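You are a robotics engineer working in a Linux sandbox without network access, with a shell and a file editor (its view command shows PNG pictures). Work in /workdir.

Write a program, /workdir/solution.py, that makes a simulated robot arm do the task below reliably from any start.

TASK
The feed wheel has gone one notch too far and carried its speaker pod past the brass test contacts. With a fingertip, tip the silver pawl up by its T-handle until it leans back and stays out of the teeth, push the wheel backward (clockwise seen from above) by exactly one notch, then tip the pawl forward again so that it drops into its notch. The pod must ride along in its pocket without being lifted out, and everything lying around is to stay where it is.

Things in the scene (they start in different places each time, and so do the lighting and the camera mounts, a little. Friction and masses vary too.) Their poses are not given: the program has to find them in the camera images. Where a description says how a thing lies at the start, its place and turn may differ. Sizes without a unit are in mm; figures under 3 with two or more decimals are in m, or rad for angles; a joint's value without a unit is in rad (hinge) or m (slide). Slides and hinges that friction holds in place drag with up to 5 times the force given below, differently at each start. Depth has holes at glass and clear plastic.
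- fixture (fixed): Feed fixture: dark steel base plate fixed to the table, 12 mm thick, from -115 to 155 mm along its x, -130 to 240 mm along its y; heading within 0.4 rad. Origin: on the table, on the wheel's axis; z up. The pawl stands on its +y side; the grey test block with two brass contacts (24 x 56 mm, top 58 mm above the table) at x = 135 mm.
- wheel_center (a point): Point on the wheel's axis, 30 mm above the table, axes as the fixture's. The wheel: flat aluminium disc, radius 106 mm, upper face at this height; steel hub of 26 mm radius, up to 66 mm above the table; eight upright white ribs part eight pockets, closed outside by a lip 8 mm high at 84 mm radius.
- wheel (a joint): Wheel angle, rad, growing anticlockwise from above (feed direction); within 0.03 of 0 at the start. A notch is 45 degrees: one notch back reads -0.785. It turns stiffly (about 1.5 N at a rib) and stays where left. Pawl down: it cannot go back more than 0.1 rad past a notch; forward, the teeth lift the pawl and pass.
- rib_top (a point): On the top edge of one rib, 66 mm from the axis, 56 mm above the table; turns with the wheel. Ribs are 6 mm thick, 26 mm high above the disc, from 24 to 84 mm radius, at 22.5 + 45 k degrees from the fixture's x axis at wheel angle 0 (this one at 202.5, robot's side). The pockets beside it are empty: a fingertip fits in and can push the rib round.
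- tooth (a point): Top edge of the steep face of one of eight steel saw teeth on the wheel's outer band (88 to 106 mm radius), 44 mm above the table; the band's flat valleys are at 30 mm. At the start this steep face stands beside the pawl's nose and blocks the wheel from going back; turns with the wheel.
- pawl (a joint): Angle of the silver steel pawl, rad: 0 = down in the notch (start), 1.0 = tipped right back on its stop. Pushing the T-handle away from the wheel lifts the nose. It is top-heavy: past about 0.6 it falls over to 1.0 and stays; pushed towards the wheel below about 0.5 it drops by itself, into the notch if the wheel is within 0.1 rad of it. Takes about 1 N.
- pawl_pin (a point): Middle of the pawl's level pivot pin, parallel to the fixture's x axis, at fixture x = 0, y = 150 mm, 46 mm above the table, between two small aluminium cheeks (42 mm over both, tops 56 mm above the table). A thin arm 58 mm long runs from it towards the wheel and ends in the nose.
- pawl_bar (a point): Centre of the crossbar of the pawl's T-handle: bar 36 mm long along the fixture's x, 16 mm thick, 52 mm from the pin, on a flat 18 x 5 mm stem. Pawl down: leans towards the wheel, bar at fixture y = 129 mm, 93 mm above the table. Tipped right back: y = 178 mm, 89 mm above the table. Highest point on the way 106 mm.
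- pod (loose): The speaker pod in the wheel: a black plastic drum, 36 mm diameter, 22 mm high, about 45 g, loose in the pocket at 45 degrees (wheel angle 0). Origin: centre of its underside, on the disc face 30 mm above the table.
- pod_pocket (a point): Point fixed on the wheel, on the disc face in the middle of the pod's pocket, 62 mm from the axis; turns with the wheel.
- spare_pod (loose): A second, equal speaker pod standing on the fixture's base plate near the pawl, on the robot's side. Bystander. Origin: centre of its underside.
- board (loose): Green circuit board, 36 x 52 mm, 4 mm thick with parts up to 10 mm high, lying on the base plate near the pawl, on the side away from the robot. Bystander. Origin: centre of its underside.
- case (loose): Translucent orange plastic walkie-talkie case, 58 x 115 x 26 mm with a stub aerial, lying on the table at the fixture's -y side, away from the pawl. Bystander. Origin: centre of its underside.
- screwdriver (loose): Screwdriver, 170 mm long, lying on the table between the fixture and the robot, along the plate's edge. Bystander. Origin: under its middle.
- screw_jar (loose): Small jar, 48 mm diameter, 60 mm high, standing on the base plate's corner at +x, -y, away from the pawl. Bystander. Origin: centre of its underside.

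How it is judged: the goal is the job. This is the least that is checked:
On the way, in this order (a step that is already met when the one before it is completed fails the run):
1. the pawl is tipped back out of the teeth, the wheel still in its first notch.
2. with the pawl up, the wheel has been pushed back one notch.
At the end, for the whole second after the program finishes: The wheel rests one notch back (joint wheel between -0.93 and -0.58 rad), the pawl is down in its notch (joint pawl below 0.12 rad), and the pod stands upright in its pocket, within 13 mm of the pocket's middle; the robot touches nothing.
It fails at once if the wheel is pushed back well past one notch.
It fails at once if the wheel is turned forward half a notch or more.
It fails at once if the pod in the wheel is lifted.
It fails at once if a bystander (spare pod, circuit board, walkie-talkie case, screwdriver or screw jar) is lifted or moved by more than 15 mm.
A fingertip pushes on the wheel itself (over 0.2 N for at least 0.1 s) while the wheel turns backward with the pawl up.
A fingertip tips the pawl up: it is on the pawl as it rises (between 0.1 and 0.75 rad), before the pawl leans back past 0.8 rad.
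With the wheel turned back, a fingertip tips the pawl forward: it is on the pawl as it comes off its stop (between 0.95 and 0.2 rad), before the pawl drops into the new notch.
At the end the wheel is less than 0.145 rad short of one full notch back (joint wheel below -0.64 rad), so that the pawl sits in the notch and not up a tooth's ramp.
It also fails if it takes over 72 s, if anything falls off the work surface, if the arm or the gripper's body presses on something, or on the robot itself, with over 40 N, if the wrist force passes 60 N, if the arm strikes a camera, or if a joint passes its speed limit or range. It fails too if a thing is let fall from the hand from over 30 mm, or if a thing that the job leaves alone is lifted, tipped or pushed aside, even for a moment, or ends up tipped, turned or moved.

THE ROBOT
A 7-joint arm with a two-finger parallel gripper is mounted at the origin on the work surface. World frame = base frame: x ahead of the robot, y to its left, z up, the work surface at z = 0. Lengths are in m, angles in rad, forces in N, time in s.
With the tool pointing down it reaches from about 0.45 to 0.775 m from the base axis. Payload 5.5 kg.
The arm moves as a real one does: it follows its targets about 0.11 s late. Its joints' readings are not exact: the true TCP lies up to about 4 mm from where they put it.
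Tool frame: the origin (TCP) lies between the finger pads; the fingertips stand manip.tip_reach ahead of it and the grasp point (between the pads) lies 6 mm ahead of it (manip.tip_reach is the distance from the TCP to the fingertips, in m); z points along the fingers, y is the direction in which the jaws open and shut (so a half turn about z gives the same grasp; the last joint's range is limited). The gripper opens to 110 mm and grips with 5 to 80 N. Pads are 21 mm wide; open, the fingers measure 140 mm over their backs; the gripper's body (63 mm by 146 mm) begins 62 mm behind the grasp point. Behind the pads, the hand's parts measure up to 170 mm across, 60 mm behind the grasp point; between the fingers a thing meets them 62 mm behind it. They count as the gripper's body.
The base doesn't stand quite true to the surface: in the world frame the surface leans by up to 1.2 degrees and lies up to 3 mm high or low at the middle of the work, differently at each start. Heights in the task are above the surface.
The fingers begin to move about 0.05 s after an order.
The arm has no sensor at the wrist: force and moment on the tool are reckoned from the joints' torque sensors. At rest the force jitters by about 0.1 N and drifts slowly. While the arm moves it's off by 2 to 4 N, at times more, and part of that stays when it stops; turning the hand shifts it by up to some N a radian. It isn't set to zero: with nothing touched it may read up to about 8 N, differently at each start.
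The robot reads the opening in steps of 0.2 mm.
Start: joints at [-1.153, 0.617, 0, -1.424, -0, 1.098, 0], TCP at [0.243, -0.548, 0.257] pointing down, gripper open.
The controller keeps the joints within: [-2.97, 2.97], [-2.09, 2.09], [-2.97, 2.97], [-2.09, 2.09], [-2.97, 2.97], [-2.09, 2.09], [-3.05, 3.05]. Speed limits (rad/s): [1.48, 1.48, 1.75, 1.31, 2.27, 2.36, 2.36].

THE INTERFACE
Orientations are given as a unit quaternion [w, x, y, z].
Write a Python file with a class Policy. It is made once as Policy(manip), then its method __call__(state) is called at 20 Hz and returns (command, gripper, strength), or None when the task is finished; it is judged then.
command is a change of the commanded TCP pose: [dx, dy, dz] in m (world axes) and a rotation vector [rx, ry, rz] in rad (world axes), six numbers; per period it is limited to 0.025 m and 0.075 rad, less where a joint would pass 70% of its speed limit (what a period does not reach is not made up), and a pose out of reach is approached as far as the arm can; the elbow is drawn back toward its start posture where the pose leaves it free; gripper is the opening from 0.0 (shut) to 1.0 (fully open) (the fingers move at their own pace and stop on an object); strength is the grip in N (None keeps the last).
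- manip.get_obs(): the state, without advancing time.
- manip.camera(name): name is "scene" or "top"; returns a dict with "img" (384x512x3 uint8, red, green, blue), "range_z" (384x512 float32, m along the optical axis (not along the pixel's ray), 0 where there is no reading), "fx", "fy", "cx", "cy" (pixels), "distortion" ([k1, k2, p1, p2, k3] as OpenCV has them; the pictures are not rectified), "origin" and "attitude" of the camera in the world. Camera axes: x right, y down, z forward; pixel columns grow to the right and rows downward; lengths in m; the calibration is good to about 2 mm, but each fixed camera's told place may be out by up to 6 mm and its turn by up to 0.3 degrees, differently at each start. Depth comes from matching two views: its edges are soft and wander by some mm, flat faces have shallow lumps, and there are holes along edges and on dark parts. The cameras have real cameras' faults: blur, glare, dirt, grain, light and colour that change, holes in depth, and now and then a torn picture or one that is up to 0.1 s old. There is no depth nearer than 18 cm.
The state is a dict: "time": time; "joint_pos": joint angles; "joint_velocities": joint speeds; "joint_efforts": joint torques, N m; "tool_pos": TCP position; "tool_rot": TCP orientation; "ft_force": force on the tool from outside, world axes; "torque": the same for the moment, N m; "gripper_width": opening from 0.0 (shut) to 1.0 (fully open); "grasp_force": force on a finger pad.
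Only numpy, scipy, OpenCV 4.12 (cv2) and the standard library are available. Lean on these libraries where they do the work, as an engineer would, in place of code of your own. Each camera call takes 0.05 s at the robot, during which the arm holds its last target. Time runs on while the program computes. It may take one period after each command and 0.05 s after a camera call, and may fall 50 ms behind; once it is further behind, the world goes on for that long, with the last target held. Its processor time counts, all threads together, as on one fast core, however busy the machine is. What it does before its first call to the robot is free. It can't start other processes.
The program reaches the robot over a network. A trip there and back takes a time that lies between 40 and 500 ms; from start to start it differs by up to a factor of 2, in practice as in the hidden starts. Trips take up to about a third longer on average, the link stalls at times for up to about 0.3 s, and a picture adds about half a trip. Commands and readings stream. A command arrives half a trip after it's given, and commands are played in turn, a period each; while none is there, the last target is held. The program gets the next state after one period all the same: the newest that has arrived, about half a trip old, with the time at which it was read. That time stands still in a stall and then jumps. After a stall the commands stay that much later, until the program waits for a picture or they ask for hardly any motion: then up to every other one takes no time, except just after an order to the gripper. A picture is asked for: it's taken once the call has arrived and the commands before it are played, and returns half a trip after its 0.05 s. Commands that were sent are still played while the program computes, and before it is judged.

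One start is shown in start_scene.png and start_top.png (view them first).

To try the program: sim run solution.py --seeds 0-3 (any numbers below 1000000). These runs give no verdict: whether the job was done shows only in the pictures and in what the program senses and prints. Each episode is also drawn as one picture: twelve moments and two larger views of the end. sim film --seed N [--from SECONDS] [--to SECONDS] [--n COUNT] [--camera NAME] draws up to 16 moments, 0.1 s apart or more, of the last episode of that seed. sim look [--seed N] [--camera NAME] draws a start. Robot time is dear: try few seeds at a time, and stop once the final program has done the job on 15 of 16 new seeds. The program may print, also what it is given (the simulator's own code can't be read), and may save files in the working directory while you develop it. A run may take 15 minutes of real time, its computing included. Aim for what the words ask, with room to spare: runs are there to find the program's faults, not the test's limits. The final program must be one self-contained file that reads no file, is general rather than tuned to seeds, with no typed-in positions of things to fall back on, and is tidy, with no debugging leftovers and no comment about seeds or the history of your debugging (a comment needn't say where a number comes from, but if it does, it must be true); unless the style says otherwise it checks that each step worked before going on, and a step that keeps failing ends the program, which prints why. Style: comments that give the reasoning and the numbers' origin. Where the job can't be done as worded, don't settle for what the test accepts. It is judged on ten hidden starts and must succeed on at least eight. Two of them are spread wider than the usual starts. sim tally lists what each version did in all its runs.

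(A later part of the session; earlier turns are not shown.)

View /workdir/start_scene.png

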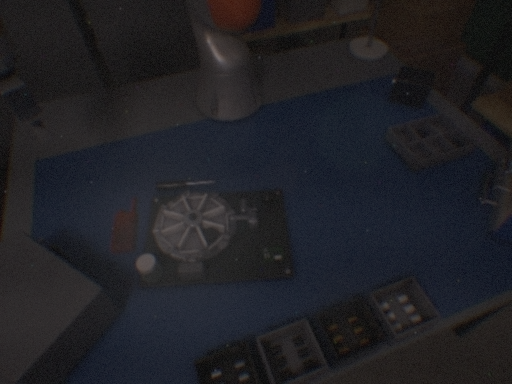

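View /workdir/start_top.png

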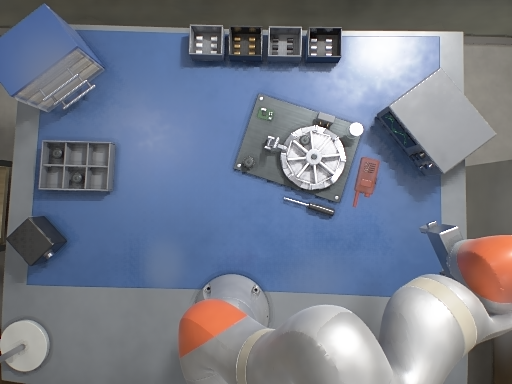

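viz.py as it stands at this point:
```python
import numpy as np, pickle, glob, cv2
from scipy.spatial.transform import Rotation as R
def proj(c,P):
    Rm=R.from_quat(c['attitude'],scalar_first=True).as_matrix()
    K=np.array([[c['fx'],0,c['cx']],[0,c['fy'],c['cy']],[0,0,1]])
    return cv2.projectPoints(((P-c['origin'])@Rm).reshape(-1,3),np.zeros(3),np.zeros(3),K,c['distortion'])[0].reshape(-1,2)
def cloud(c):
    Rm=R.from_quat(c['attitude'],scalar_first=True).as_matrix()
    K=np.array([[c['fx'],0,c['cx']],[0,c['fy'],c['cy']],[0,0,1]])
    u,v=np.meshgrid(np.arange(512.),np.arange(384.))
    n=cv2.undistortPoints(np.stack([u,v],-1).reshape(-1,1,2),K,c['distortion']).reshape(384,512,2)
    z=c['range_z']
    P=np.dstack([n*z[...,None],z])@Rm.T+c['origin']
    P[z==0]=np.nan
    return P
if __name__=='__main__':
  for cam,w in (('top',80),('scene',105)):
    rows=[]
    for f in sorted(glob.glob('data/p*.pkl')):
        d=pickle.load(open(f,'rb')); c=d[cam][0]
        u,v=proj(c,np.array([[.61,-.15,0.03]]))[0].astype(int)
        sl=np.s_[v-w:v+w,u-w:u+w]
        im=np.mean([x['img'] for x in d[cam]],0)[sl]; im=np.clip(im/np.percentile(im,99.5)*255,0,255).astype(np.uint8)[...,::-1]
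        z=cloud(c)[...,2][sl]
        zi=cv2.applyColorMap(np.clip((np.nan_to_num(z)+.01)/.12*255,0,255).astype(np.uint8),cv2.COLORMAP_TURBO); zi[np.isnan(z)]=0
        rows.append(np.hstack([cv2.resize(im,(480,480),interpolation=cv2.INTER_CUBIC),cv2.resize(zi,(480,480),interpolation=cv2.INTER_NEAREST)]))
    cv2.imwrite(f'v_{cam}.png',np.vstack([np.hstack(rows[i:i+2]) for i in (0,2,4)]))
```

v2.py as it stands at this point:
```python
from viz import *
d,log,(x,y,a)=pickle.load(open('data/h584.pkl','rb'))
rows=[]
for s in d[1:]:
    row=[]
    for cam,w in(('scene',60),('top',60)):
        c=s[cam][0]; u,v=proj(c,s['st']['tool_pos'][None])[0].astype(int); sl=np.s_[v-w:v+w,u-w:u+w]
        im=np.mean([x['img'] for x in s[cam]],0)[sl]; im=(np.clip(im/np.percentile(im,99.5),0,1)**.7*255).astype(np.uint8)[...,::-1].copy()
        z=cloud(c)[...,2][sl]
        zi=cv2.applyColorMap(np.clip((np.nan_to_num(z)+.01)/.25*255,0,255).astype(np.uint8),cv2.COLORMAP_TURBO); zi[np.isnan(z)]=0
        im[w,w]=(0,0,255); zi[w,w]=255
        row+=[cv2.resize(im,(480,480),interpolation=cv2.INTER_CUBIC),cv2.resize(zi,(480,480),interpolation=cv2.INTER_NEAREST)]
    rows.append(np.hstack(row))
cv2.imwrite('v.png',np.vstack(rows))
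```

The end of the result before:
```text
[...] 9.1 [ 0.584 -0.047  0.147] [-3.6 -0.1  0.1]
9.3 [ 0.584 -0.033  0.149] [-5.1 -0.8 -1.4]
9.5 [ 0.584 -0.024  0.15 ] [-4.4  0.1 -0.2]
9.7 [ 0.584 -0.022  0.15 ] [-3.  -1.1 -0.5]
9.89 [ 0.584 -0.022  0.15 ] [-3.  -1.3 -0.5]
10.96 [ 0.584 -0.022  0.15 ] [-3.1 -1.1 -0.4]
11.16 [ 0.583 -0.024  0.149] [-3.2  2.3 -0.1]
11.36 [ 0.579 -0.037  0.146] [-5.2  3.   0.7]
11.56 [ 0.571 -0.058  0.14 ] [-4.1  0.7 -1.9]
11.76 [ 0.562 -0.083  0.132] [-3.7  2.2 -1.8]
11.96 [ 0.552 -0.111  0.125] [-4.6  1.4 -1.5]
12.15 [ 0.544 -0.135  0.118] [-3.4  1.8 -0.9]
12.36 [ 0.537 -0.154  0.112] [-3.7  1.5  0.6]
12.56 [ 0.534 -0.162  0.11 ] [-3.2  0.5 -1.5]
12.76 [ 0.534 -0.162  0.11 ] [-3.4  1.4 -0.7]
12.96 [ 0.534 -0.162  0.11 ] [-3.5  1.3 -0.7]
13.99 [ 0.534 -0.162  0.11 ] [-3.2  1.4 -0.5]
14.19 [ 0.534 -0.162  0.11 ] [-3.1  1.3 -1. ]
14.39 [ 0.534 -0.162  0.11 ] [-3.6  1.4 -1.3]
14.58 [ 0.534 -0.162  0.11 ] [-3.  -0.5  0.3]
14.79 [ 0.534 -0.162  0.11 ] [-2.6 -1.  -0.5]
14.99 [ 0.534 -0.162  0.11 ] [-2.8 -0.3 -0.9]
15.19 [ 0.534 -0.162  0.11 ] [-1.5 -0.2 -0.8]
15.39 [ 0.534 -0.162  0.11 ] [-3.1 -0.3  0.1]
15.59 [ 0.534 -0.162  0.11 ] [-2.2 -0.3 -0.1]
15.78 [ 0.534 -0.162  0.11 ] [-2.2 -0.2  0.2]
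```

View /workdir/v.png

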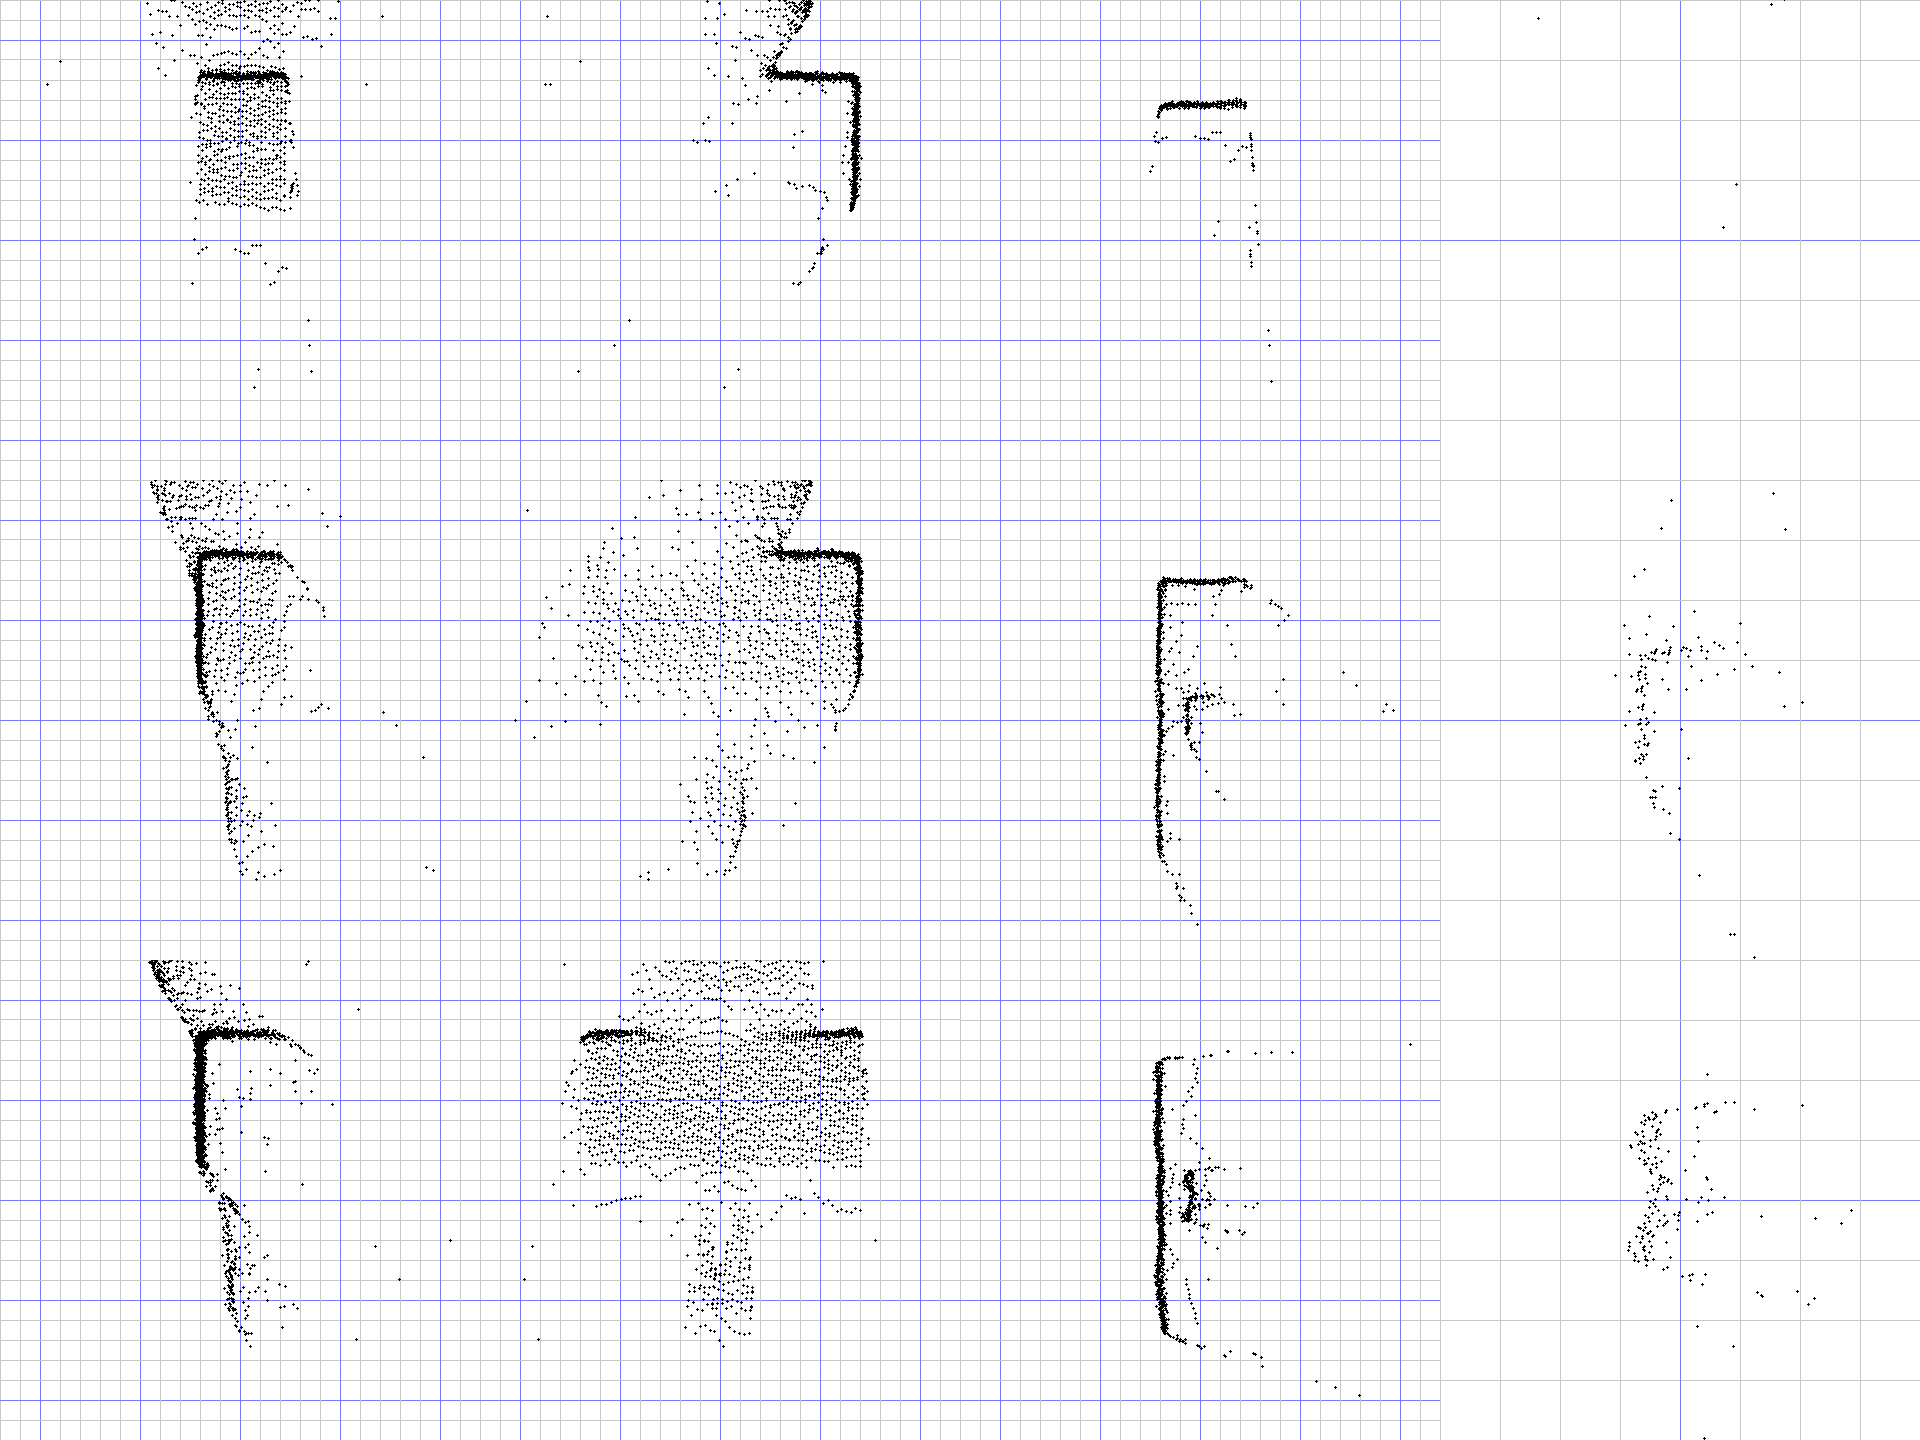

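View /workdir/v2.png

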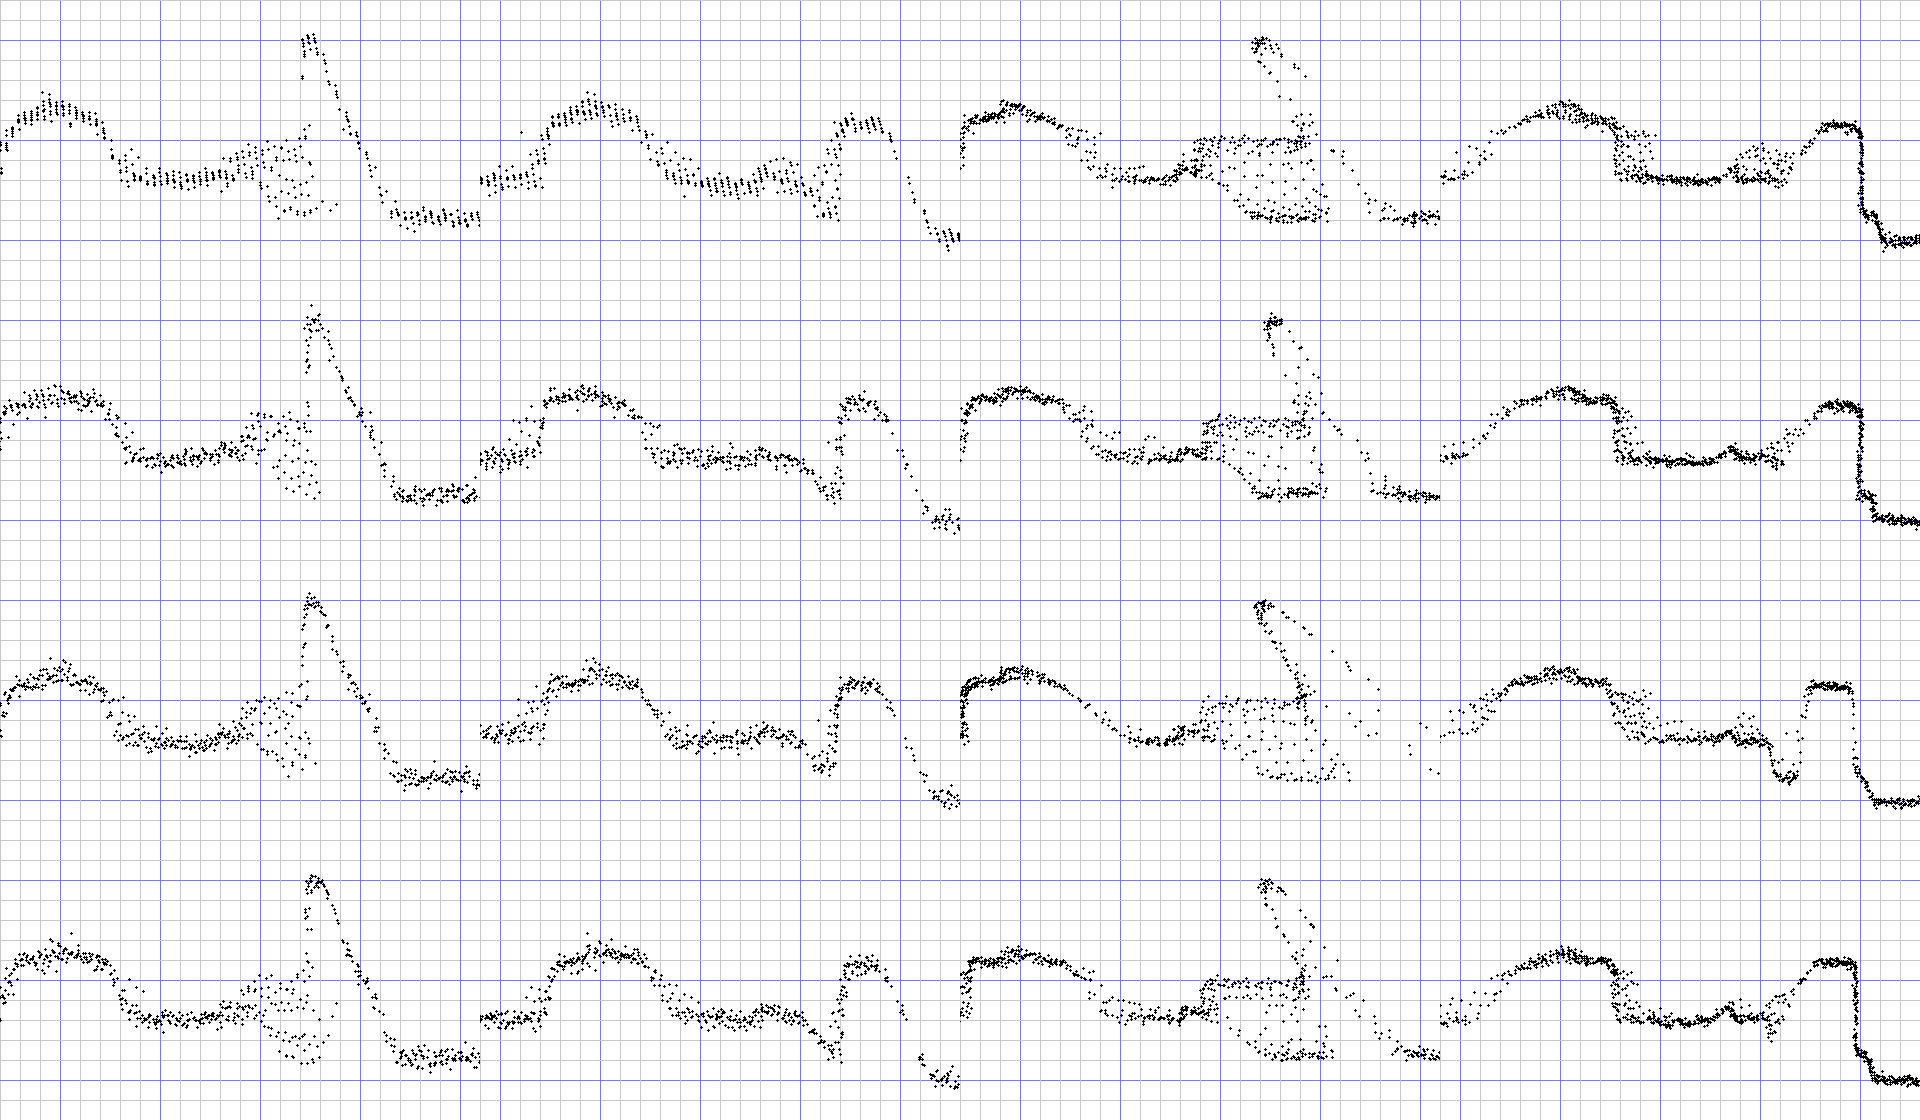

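```bash
cd /workdir; cat > solution.py <<'E'
"""Put the feed wheel back one notch: pawl up, wheel back, pawl down.

The shut fingers are used as one fingertip. Everything is measured by ray-casting
the known shapes and fitting them to depth pictures. The scene camera does the
measuring, as the arm hides the wheel from the top one; it also measures the
hand, so that its own mounting error and the arm's error drop out.

Lengths are in m and angles in rad. "Given" marks a figure from the task's text.
"""
from collections import namedtuple

import cv2
import numpy as np
from scipy.optimize import least_squares
from scipy.spatial.transform import Rotation

# ---- The fixture, in its own frame (all given) ----
NOTCH = np.pi / 4
DISC_TOP, RIB_TOP, RIB_HALF = 0.030, 0.056, 0.003
POD_BEARING, POD_RADIUS = np.pi / 4, 0.062
PIN = np.array([0.0, 0.150, 0.046])
HANDLE, BAR_RADIUS = 0.052, 0.008
HANDLE_LEAN = np.arctan2(0.150 - 0.129, 0.093 - 0.046)   # towards the wheel, pawl down

# ---- The hand ----
FINGER_HALF_X, FINGER_HALF_Y = 0.0105, 0.015   # given: pads 21 wide; (140 - 110) / 2 thick
# The body's length and its start, 56 mm behind the TCP, are given; the width and
# height of its housing were measured in depth pictures.
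BODY_HALF = np.array([0.025, 0.073, 0.036])
BODY_START = 0.056

# ---- Depth pictures ----
BLUR = 1.0            # px; the softness of depth edges, fitted to recorded pictures
DEPTH_NOISE = 0.003   # larger misfits count less and less: they are unmodelled things

Solid = namedtuple("Solid", "centre half axes round")   # box, or cylinder along its own z


class StepFailed(Exception):
    """A step cannot be completed; the message says why."""


def turn(axis, angle):
    return Rotation.from_euler(axis, angle).as_matrix()


def polar(radius, bearing, height):
    return np.array([radius * np.cos(bearing), radius * np.sin(bearing), height])


# --------------------------------------------------------------------- shapes

def box(centre, half, axes=np.eye(3)):
    return Solid(np.asarray(centre, float), np.asarray(half, float), axes, False)


def drum(centre, radius, half_length, axes=np.eye(3)):
    return Solid(np.asarray(centre, float), np.array([radius, radius, half_length]), axes, True)


def fixed_solids():
    """Table, plate, test block, pawl cheeks, disc and hub."""
    return [box((0, 0, -0.01), (1, 1, 0.01)),
            box((0.020, 0.055, 0.006), (0.135, 0.185, 0.006)),
            box((0.135, 0, 0.035), (0.012, 0.028, 0.023)),
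            box((0.016, 0.150, 0.034), (0.005, 0.010, 0.022)),
            box((-0.016, 0.150, 0.034), (0.005, 0.010, 0.022)),
            drum((0, 0, DISC_TOP - 0.005), 0.106, 0.005),
            drum((0, 0, 0.045), 0.026, 0.015)]


def wheel_solids(angle):
    """The eight ribs and the pod, which tells one notch from the next."""
    ribs = [box(polar(0.054, a, 0.043), (0.030, RIB_HALF, 0.013), turn("z", a))
            for a in angle + NOTCH * (np.arange(8) + 0.5)]
    return ribs + [drum(polar(POD_RADIUS, POD_BEARING + angle, 0.041), 0.018, 0.011)]


def bar_centre(angle):
    return PIN + turn("x", HANDLE_LEAN - angle) @ [0, 0, HANDLE]


def pawl_solids(angle):
    """Crossbar, stem and arm."""
    bar, arm_axes = bar_centre(angle), turn("x", -angle)
    return [drum(bar, BAR_RADIUS, 0.018, turn("y", np.pi / 2)),
            box((PIN + bar) / 2, (0.009, 0.0025, HANDLE / 2), turn("x", HANDLE_LEAN - angle)),
            box(PIN + arm_axes @ [0, -0.029, 0], (0.005, 0.029, 0.004), arm_axes)]


def hand_solids(tip_reach):
    """Body and shut fingers, in the tool frame."""
    return [box((0, 0, -BODY_START - BODY_HALF[2]), BODY_HALF),
            box((0, 0, (tip_reach - BODY_START) / 2),
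                (FINGER_HALF_X, FINGER_HALF_Y, (tip_reach + BODY_START) / 2))]


class Frame(namedtuple("Frame", "origin axes")):
    def to_world(self, points):
        return self.origin + np.asarray(points) @ self.axes.T

    def from_world(self, points):
        return (np.asarray(points) - self.origin) @ self.axes


def ray_cast(eye, rays, solids):
    """Depth of the first solid along each ray; inf where there is none."""
    depth = np.full(len(rays), np.inf)
    ray_square = np.einsum("ij,ij->i", rays, rays)
    for solid in solids:
        # Only rays through the solid's bounding sphere need the exact test.
        to_centre = solid.centre - eye
        miss = to_centre @ to_centre - (rays @ to_centre) ** 2 / ray_square
        near = np.flatnonzero(miss < solid.half @ solid.half)
        start, way = -to_centre @ solid.axes, solid.axes.T @ rays[near].T
        with np.errstate(divide="ignore", invalid="ignore"):
            middle, span = -start[:, None] / way, solid.half[:, None] / np.abs(way)
            if solid.round:
                square = way[0] ** 2 + way[1] ** 2
                middle[:2] = -(start[:2] @ way[:2]) / square
                span[:2] = np.sqrt(middle[0] ** 2
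                                   - (start[:2] @ start[:2] - solid.half[0] ** 2) / square)
            enter = (middle - span).max(axis=0)
            hit = enter < (middle + span).min(axis=0)
        depth[near[hit]] = np.minimum(depth[near[hit]], enter[hit])
    return depth


# ----------------------------------------------------------------- perception

class View:
    """One camera's depth: the median of three shots, which outvotes a torn one."""

    def __init__(self, shots):
        shot = shots[0]
        self.eye = np.asarray(shot["origin"], float)
        axes = Rotation.from_quat(shot["attitude"], scalar_first=True).as_matrix()
        matrix = np.array([[shot["fx"], 0, shot["cx"]], [0, shot["fy"], shot["cy"]], [0, 0, 1]])
        rows, cols = shot["range_z"].shape
        pixels = np.dstack(np.meshgrid(np.arange(cols), np.arange(rows))).astype(np.float32)
        plane = cv2.undistortPoints(pixels.reshape(-1, 1, 2), matrix, np.asarray(shot["distortion"]))
        self.rays = np.dstack([plane.reshape(rows, cols, 2), np.ones((rows, cols))]) @ axes.T
        self.depth = np.median([s["range_z"] for s in shots], axis=0)
        self.depth[self.depth == 0] = np.nan
        self.points = self.eye + self.rays * self.depth[..., None]


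class Patch:
    """The pixels of a view that a fit may use, and a model's misfit on them."""

    def __init__(self, view, mask, what):
        mask = mask & np.isfinite(view.depth)
        if mask.sum() < 200:
            raise StepFailed(f"the camera does not see the {what}")
        left, top, width, height = cv2.boundingRect(cv2.dilate(mask.astype(np.uint8), np.ones((7, 7))))
        window = np.s_[top:top + height, left:left + width]
        self.eye, self.rays, self.mask = view.eye, view.rays[window].reshape(-1, 3), mask[window]
        self.depth = view.depth[window][self.mask]

    def cast(self, frame, solids):
        return ray_cast(frame.from_world(self.eye), self.rays @ frame.axes, solids)

    def misfit(self, model_depth):
        """Model minus measurement, with the model blurred as the camera blurs."""
        image = np.minimum(model_depth, self.depth.max() + 0.1).reshape(self.mask.shape)
        return cv2.GaussianBlur(image, (0, 0), BLUR)[self.mask] - self.depth


def cost(misfit):
    return np.log1p((misfit / DEPTH_NOISE) ** 2).sum()


def refine(misfit, start, steps):
    """Robust least squares. A ray-cast picture changes pixel by pixel, so slopes
    are taken over `steps` (about half a pixel), not over a vanishing step."""
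    def slopes(x):
        return np.transpose([(misfit(x + d) - misfit(x - d)) / (2 * d.sum()) for d in np.diag(steps)])

    return least_squares(misfit, start, slopes, loss="cauchy", f_scale=DEPTH_NOISE,
                         x_scale=steps, ftol=1e-4, max_nfev=12)


def fit_table(view):
    """A frame on the work surface, above the world's origin and with its heading."""
    x, y, z = view.points[::3, ::3].reshape(-1, 3).T
    # The arm's reach, and as high or low as lean and camera errors can put the surface.
    keep = (np.abs(np.hypot(x, y) - 0.6) < 0.3) & (x > np.abs(y)) & (np.abs(z) < 0.04)
    if keep.sum() < 500:
        raise StepFailed("the camera does not see the work surface")
    terms, z = np.c_[x[keep], y[keep], np.ones(keep.sum())], z[keep]
    plane = least_squares(lambda p: terms @ p - z, [0, 0, np.median(z)], lambda p: terms,
                          loss="cauchy", f_scale=0.002).x
    lean = Rotation.from_rotvec([plane[1], -plane[0], 0]).as_matrix()
    return Frame(np.array([0, 0, plane[2]]), lean)


def search_fixture(view, table):
    """Match the fixture's height map over the whole table: x, y and heading."""
    cell, half, corner = 0.004, 45, np.array([0.1, -0.6])
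    points = table.from_world(view.points[np.isfinite(view.depth)])
    edges = [c + cell * (np.arange(n) - 0.5) for c, n in zip(corner, (251, 301))]
    count, total = (cv2.GaussianBlur(np.histogram2d(*points[:, :2].T, edges, weights=w)[0], (0, 0), 1)
                    for w in (None, np.clip(points[:, 2], 0, 0.11)))
    heights = (total / (count + 1e-3)).astype(np.float32)

    # The template is the model as seen from far above.
    far, ticks = 100.0, cell * np.arange(-half, half + 1)
    grid = np.dstack([*np.meshgrid(ticks, ticks, indexing="ij"), np.full((len(ticks),) * 2, -far)])
    solids = fixed_solids() + wheel_solids(0) + pawl_solids(0)
    matches = []
    for heading in np.arange(-1.0, 1.0, 0.04):   # well beyond the given 0.4
        depth = ray_cast(np.array([0, 0, far]), grid.reshape(-1, 3) @ turn("z", heading) / far, solids)
        template = cv2.GaussianBlur((far - depth).reshape(grid.shape[:2]).astype(np.float32), (0, 0), 1)
        _, score, _, (col, row) = cv2.minMaxLoc(cv2.matchTemplate(heights, template, cv2.TM_CCOEFF_NORMED))
        matches.append((score, *(corner + cell * (np.array([row, col]) + half)), heading))
    score, *pose = max(matches)
    if score < 0.65:   # the fixture scores about 0.87
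        raise StepFailed(f"the fixture was not found (best match {score:.2f})")
    return pose


def fit_fixture(view):
    """The fixture's frame as this camera sees it, and the wheel's angle."""
    table = fit_table(view)
    x, y, heading = search_fixture(view, table)

    def frame(p):
        return Frame(table.to_world(p[:3]), table.axes @ turn("z", p[3]))

    start = np.array([x, y, 0, heading, 0])
    local = frame(start).from_world(view.points)
    on_plate = (np.abs(local - [0.020, 0.055, 0.05]) < [0.150, 0.200, 0.07]).all(axis=-1)
    patch = Patch(view, on_plate, "fixture")
    still = fixed_solids() + pawl_solids(0)
    fit = refine(lambda p: patch.misfit(patch.cast(frame(p), still + wheel_solids(p[4]))),
                 start, [0.001, 0.001, 0.001, 0.008, 0.015])
    return frame(fit.x), fit.x[4]


def best_angle(patch, fixture, background, solids_at, angles):
    """The angle whose model fits best, from a parabola through the five best neighbours."""
    behind = patch.cast(fixture, background)
    costs = [cost(patch.misfit(np.minimum(behind, patch.cast(fixture, solids_at(a))))) for a in angles]
    best = int(np.clip(np.argmin(costs), 2, len(angles) - 3))
    near = np.s_[best - 2:best + 3]
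    bend, slope, _ = np.polyfit(angles[near], costs[near], 2)
    if bend <= 0:
        return angles[np.argmin(costs)]
    return float(np.clip(-slope / (2 * bend), angles[best - 2], angles[best + 2]))


def measure_wheel(view, fixture):
    local = fixture.from_world(view.points)
    # Inside the lip, and no higher than the hub, which leaves out the hand.
    mask = (np.hypot(local[..., 0], local[..., 1]) < 0.084) & (local[..., 2] < 0.066)
    return best_angle(Patch(view, mask, "wheel"), fixture, fixed_solids(), wheel_solids,
                      np.arange(-1.1, 0.2, 0.015))


def measure_pawl(view, fixture):
    local = fixture.from_world(view.points)
    mask = (np.abs(local - [0, 0.155, 0.055]) < [0.08, 0.08, 0.06]).all(axis=-1)
    return best_angle(Patch(view, mask, "pawl"), fixture, fixed_solids(), pawl_solids,
                      np.arange(-0.15, 1.16, 0.03))


def measure_hand(view, tool):
    """Where the camera sees the hand, minus where the joints put it.

    A side, an end and the top of the body's housing fix one direction each.
    """
    body_centre = np.array([0, 0, -BODY_START - BODY_HALF[2]])
    points = tool.from_world(view.points) - body_centre
    points = points[(np.abs(points) < BODY_HALF + 0.02).all(axis=-1)]   # all errors: under 20 mm
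    facing = np.sign(tool.from_world(view.eye) - body_centre)
    points = points * facing   # the faces in view now lie at +BODY_HALF
    shift = np.zeros(3)
    for band in (0.02, 0.008, 0.004, 0.004):
        for axis in range(3):
            inside = BODY_HALF - np.abs(points - shift)
            # Keep 8 mm off the face's soft edges, and on top off the wrist as well.
            on_face = (np.abs(points[:, axis] - shift[axis] - BODY_HALF[axis]) < band) \
                & (np.delete(inside, axis, axis=1) > 0.008).all(axis=1)
            if axis == 2:
                on_face &= inside[:, 1] < 0.025
            if on_face.sum() < 15:
                raise StepFailed("the camera does not see the hand where the joints put it")
            shift[axis] = np.median(points[on_face, axis]) - BODY_HALF[axis]
    return tool.axes @ (shift * facing)
E
cat > t1.py <<'E'
import solution as S, pickle, glob, time, numpy as np, cv2
from solution import *
acc=[]
for f in sorted(glob.glob('data/p*.pkl')):
    d=pickle.load(open(f,'rb'))
    for cam in('top','scene'):
        t=time.process_time(); v=View(d[cam]); t1=time.process_time(); F,w=fit_fixture(v); t2=time.process_time()
        print(f,cam,F.origin.round(4),'head %.3f w %.3f'%(np.arctan2(F.axes[1,0],F.axes[0,0]),w),'w %.3f pawl %.3f'%(measure_wheel(v,F),measure_pawl(v,F)),np.round([t1-t,t2-t1,time.process_time()-t2],2))
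        L=F.from_world(v.points); p=Patch(v,(abs(L-[.02,.055,.05])<[.15,.2,.07]).all(-1),'')
        m=p.cast(F,fixed_solids()+pawl_solids(0)+wheel_solids(w)); cs=[]
        for b in(.5,.75,1,1.25,1.5): S.BLUR=b; cs.append(round(cost(p.misfit(m))))
        S.BLUR=1; print('    ',cs)
        im=np.zeros(p.mask.shape); im[p.mask]=p.misfit(m)
        acc.append(cv2.resize(cv2.applyColorMap(np.clip(128+im/.015*128,0,255).astype(np.uint8),cv2.COLORMAP_TURBO),(480,400),interpolation=cv2.INTER_NEAREST))
cv2.imwrite('v.png',np.vstack([np.hstack(acc[i:i+4]) for i in(0,4,8)]))
d,log,_=pickle.load(open('data/h584.pkl','rb'))
F,w=fit_fixture(View(d[0]['scene'][:1]))
for s in d[1:]:
    v=View(s['scene'][:1]); st=s['st']
    print(measure_wheel(v,F),measure_pawl(v,F))
    try: print(measure_hand(v,Frame(st['tool_pos'],Rotation.from_quat(st['tool_rot'],scalar_first=True).as_matrix())))
    except StepFailed as e: print(e)
E
OMP_NUM_THREADS=1 OPENBLAS_NUM_THREADS=1 python3 t1.py
```

View /workdir/v.png

```text
Traceback (most recent call last):
  File "/workdir/t1.py", line 7, in <module>
    t=time.process_time(); v=View(d[cam]); t1=time.process_time(); F,w=fit_fixture(v); t2=time.process_time()
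                                                                       ~~~~~~~~~~~^^^
  File "/workdir/solution.py", line 225, in fit_fixture
    x, y, heading = search_fixture(view, table)
                    ~~~~~~~~~~~~~~^^^^^^^^^^^^^
  File "/workdir/solution.py", line 218, in search_fixture
    raise StepFailed(f"the fixture was not found (best match {score:.2f})")
solution.StepFailed: the fixture was not found (best match 0.00)
```

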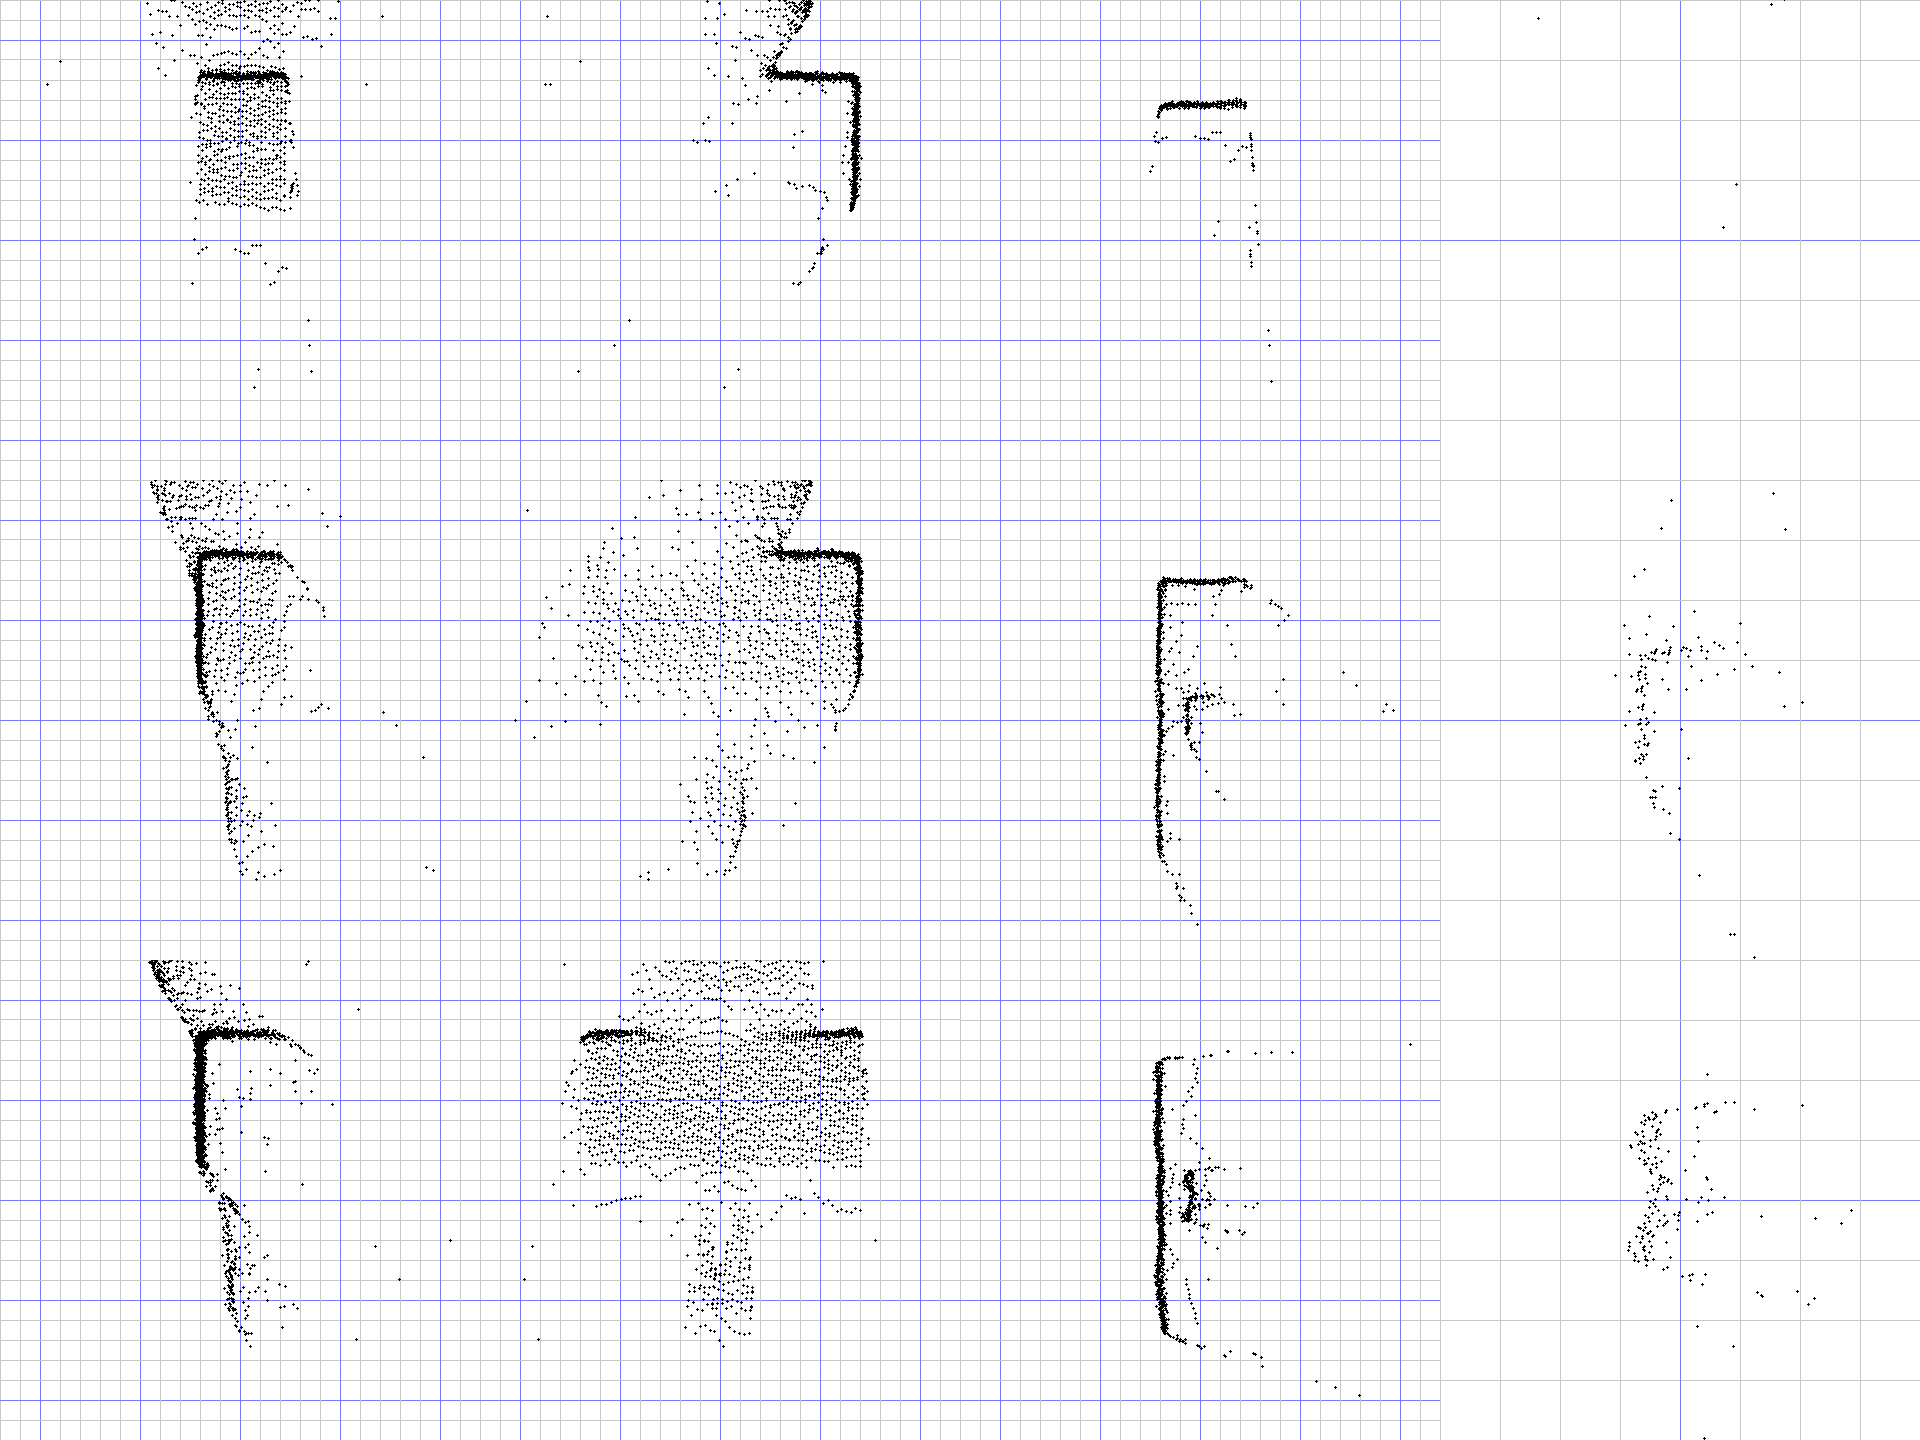

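```bash
cd /workdir; python3 - <<'E'
s=open('solution.py').read()
s=s.replace("cell * np.arange(-half, half + 1)","cell * np.arange(-half, half)").replace("0.004, 45, np","0.004, 45.5, np").replace("cell * np.arange(-half, half)","cell * np.arange(-half, half + 1)")
open('solution.py','w').write(s)
E
OMP_NUM_THREADS=1 OPENBLAS_NUM_THREADS=1 python3 t1.py
```

View /workdir/v.png

```text
data/p0_877.pkl top [5.75e-01 5.30e-03 2.00e-04] head 0.025 w -0.031 w -0.032 pawl 0.002 [0.06 0.75 0.13]
     [8310, 7572, 7389, 7587, 7991]
data/p0_877.pkl scene [ 0.5722  0.009  -0.0036] head 0.026 w -0.029 w -0.029 pawl 0.006 [0.05 0.69 0.13]
     [9616, 9080, 9110, 9548, 10239]
data/p1_875.pkl top [ 0.5999 -0.0041  0.0047] head -0.067 w 0.010 w 0.011 pawl 0.007 [0.04 0.6  0.14]
     [7973, 7134, 6942, 7151, 7589]
data/p1_875.pkl scene [ 5.909e-01  3.000e-04 -2.500e-03] head -0.067 w 0.004 w 0.005 pawl 0.023 [0.04 0.89 0.15]
     [10435, 9910, 9907, 10262, 10913]
data/p2_873.pkl top [ 0.5902  0.1178 -0.0066] head 0.554 w -0.007 w -0.006 pawl -0.005 [0.05 0.64 0.13]
     [8221, 7434, 7253, 7440, 7843]
data/p2_873.pkl scene [ 0.5959  0.1067 -0.0026] head 0.552 w -0.004 w -0.006 pawl -0.018 [0.04 0.82 0.14]
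     [9975, 9398, 9414, 9832, 10480]
data/p3_871.pkl top [ 0.5798 -0.0031  0.005 ] head 0.118 w 0.022 w 0.023 pawl 0.012 [0.05 0.47 0.08]
     [8313, 7523, 7339, 7518, 7924]
data/p3_871.pkl scene [ 0.5729 -0.0068  0.0128] head 0.116 w 0.021 w 0.022 pawl -0.005 [0.03 0.71 0.15]
     [9948, 9357, 9329, 9751, 10466]
data/p4_2091.pkl top [ 0.5781 -0.1124 -0.0062] head -0.297 w 0.014 w 0.014 pawl 0.055 [0.04 0.83 0.13]
     [7890, 7161, 6999, 7194, 7584]
data/p4_2091.pkl scene [ 0.578  -0.1112  0.0058] head -0.291 w 0.005 w 0.007 pawl -0.007 [0.04 0.77 0.15]
     [10563, 9955, 9999, 10493, 11269]
data/p5_2235.pkl top [ 0.5365  0.0883 -0.0046] head -0.184 w -0.031 w -0.031 pawl 0.016 [0.05 0.61 0.13]
     [8074, 7207, 7054, 7339, 7841]
data/p5_2235.pkl scene [0.5352 0.0855 0.0017] head -0.179 w -0.025 w -0.024 pawl 0.009 [0.04 0.75 0.14]
     [8843, 8291, 8390, 8895, 9615]
0.006758365024490543 -0.014563968829082697
the camera does not see the hand where the joints put it
0.013480842294284576 -0.01798399773542292
[-0.00407461  0.00264123  0.00479263]
0.00924908985177722 -0.012075310089535336
[-0.00523422  0.00248334  0.00503799]
0.008456051983265406 -0.014709257661797495
the camera does not see the hand where the joints put it
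```

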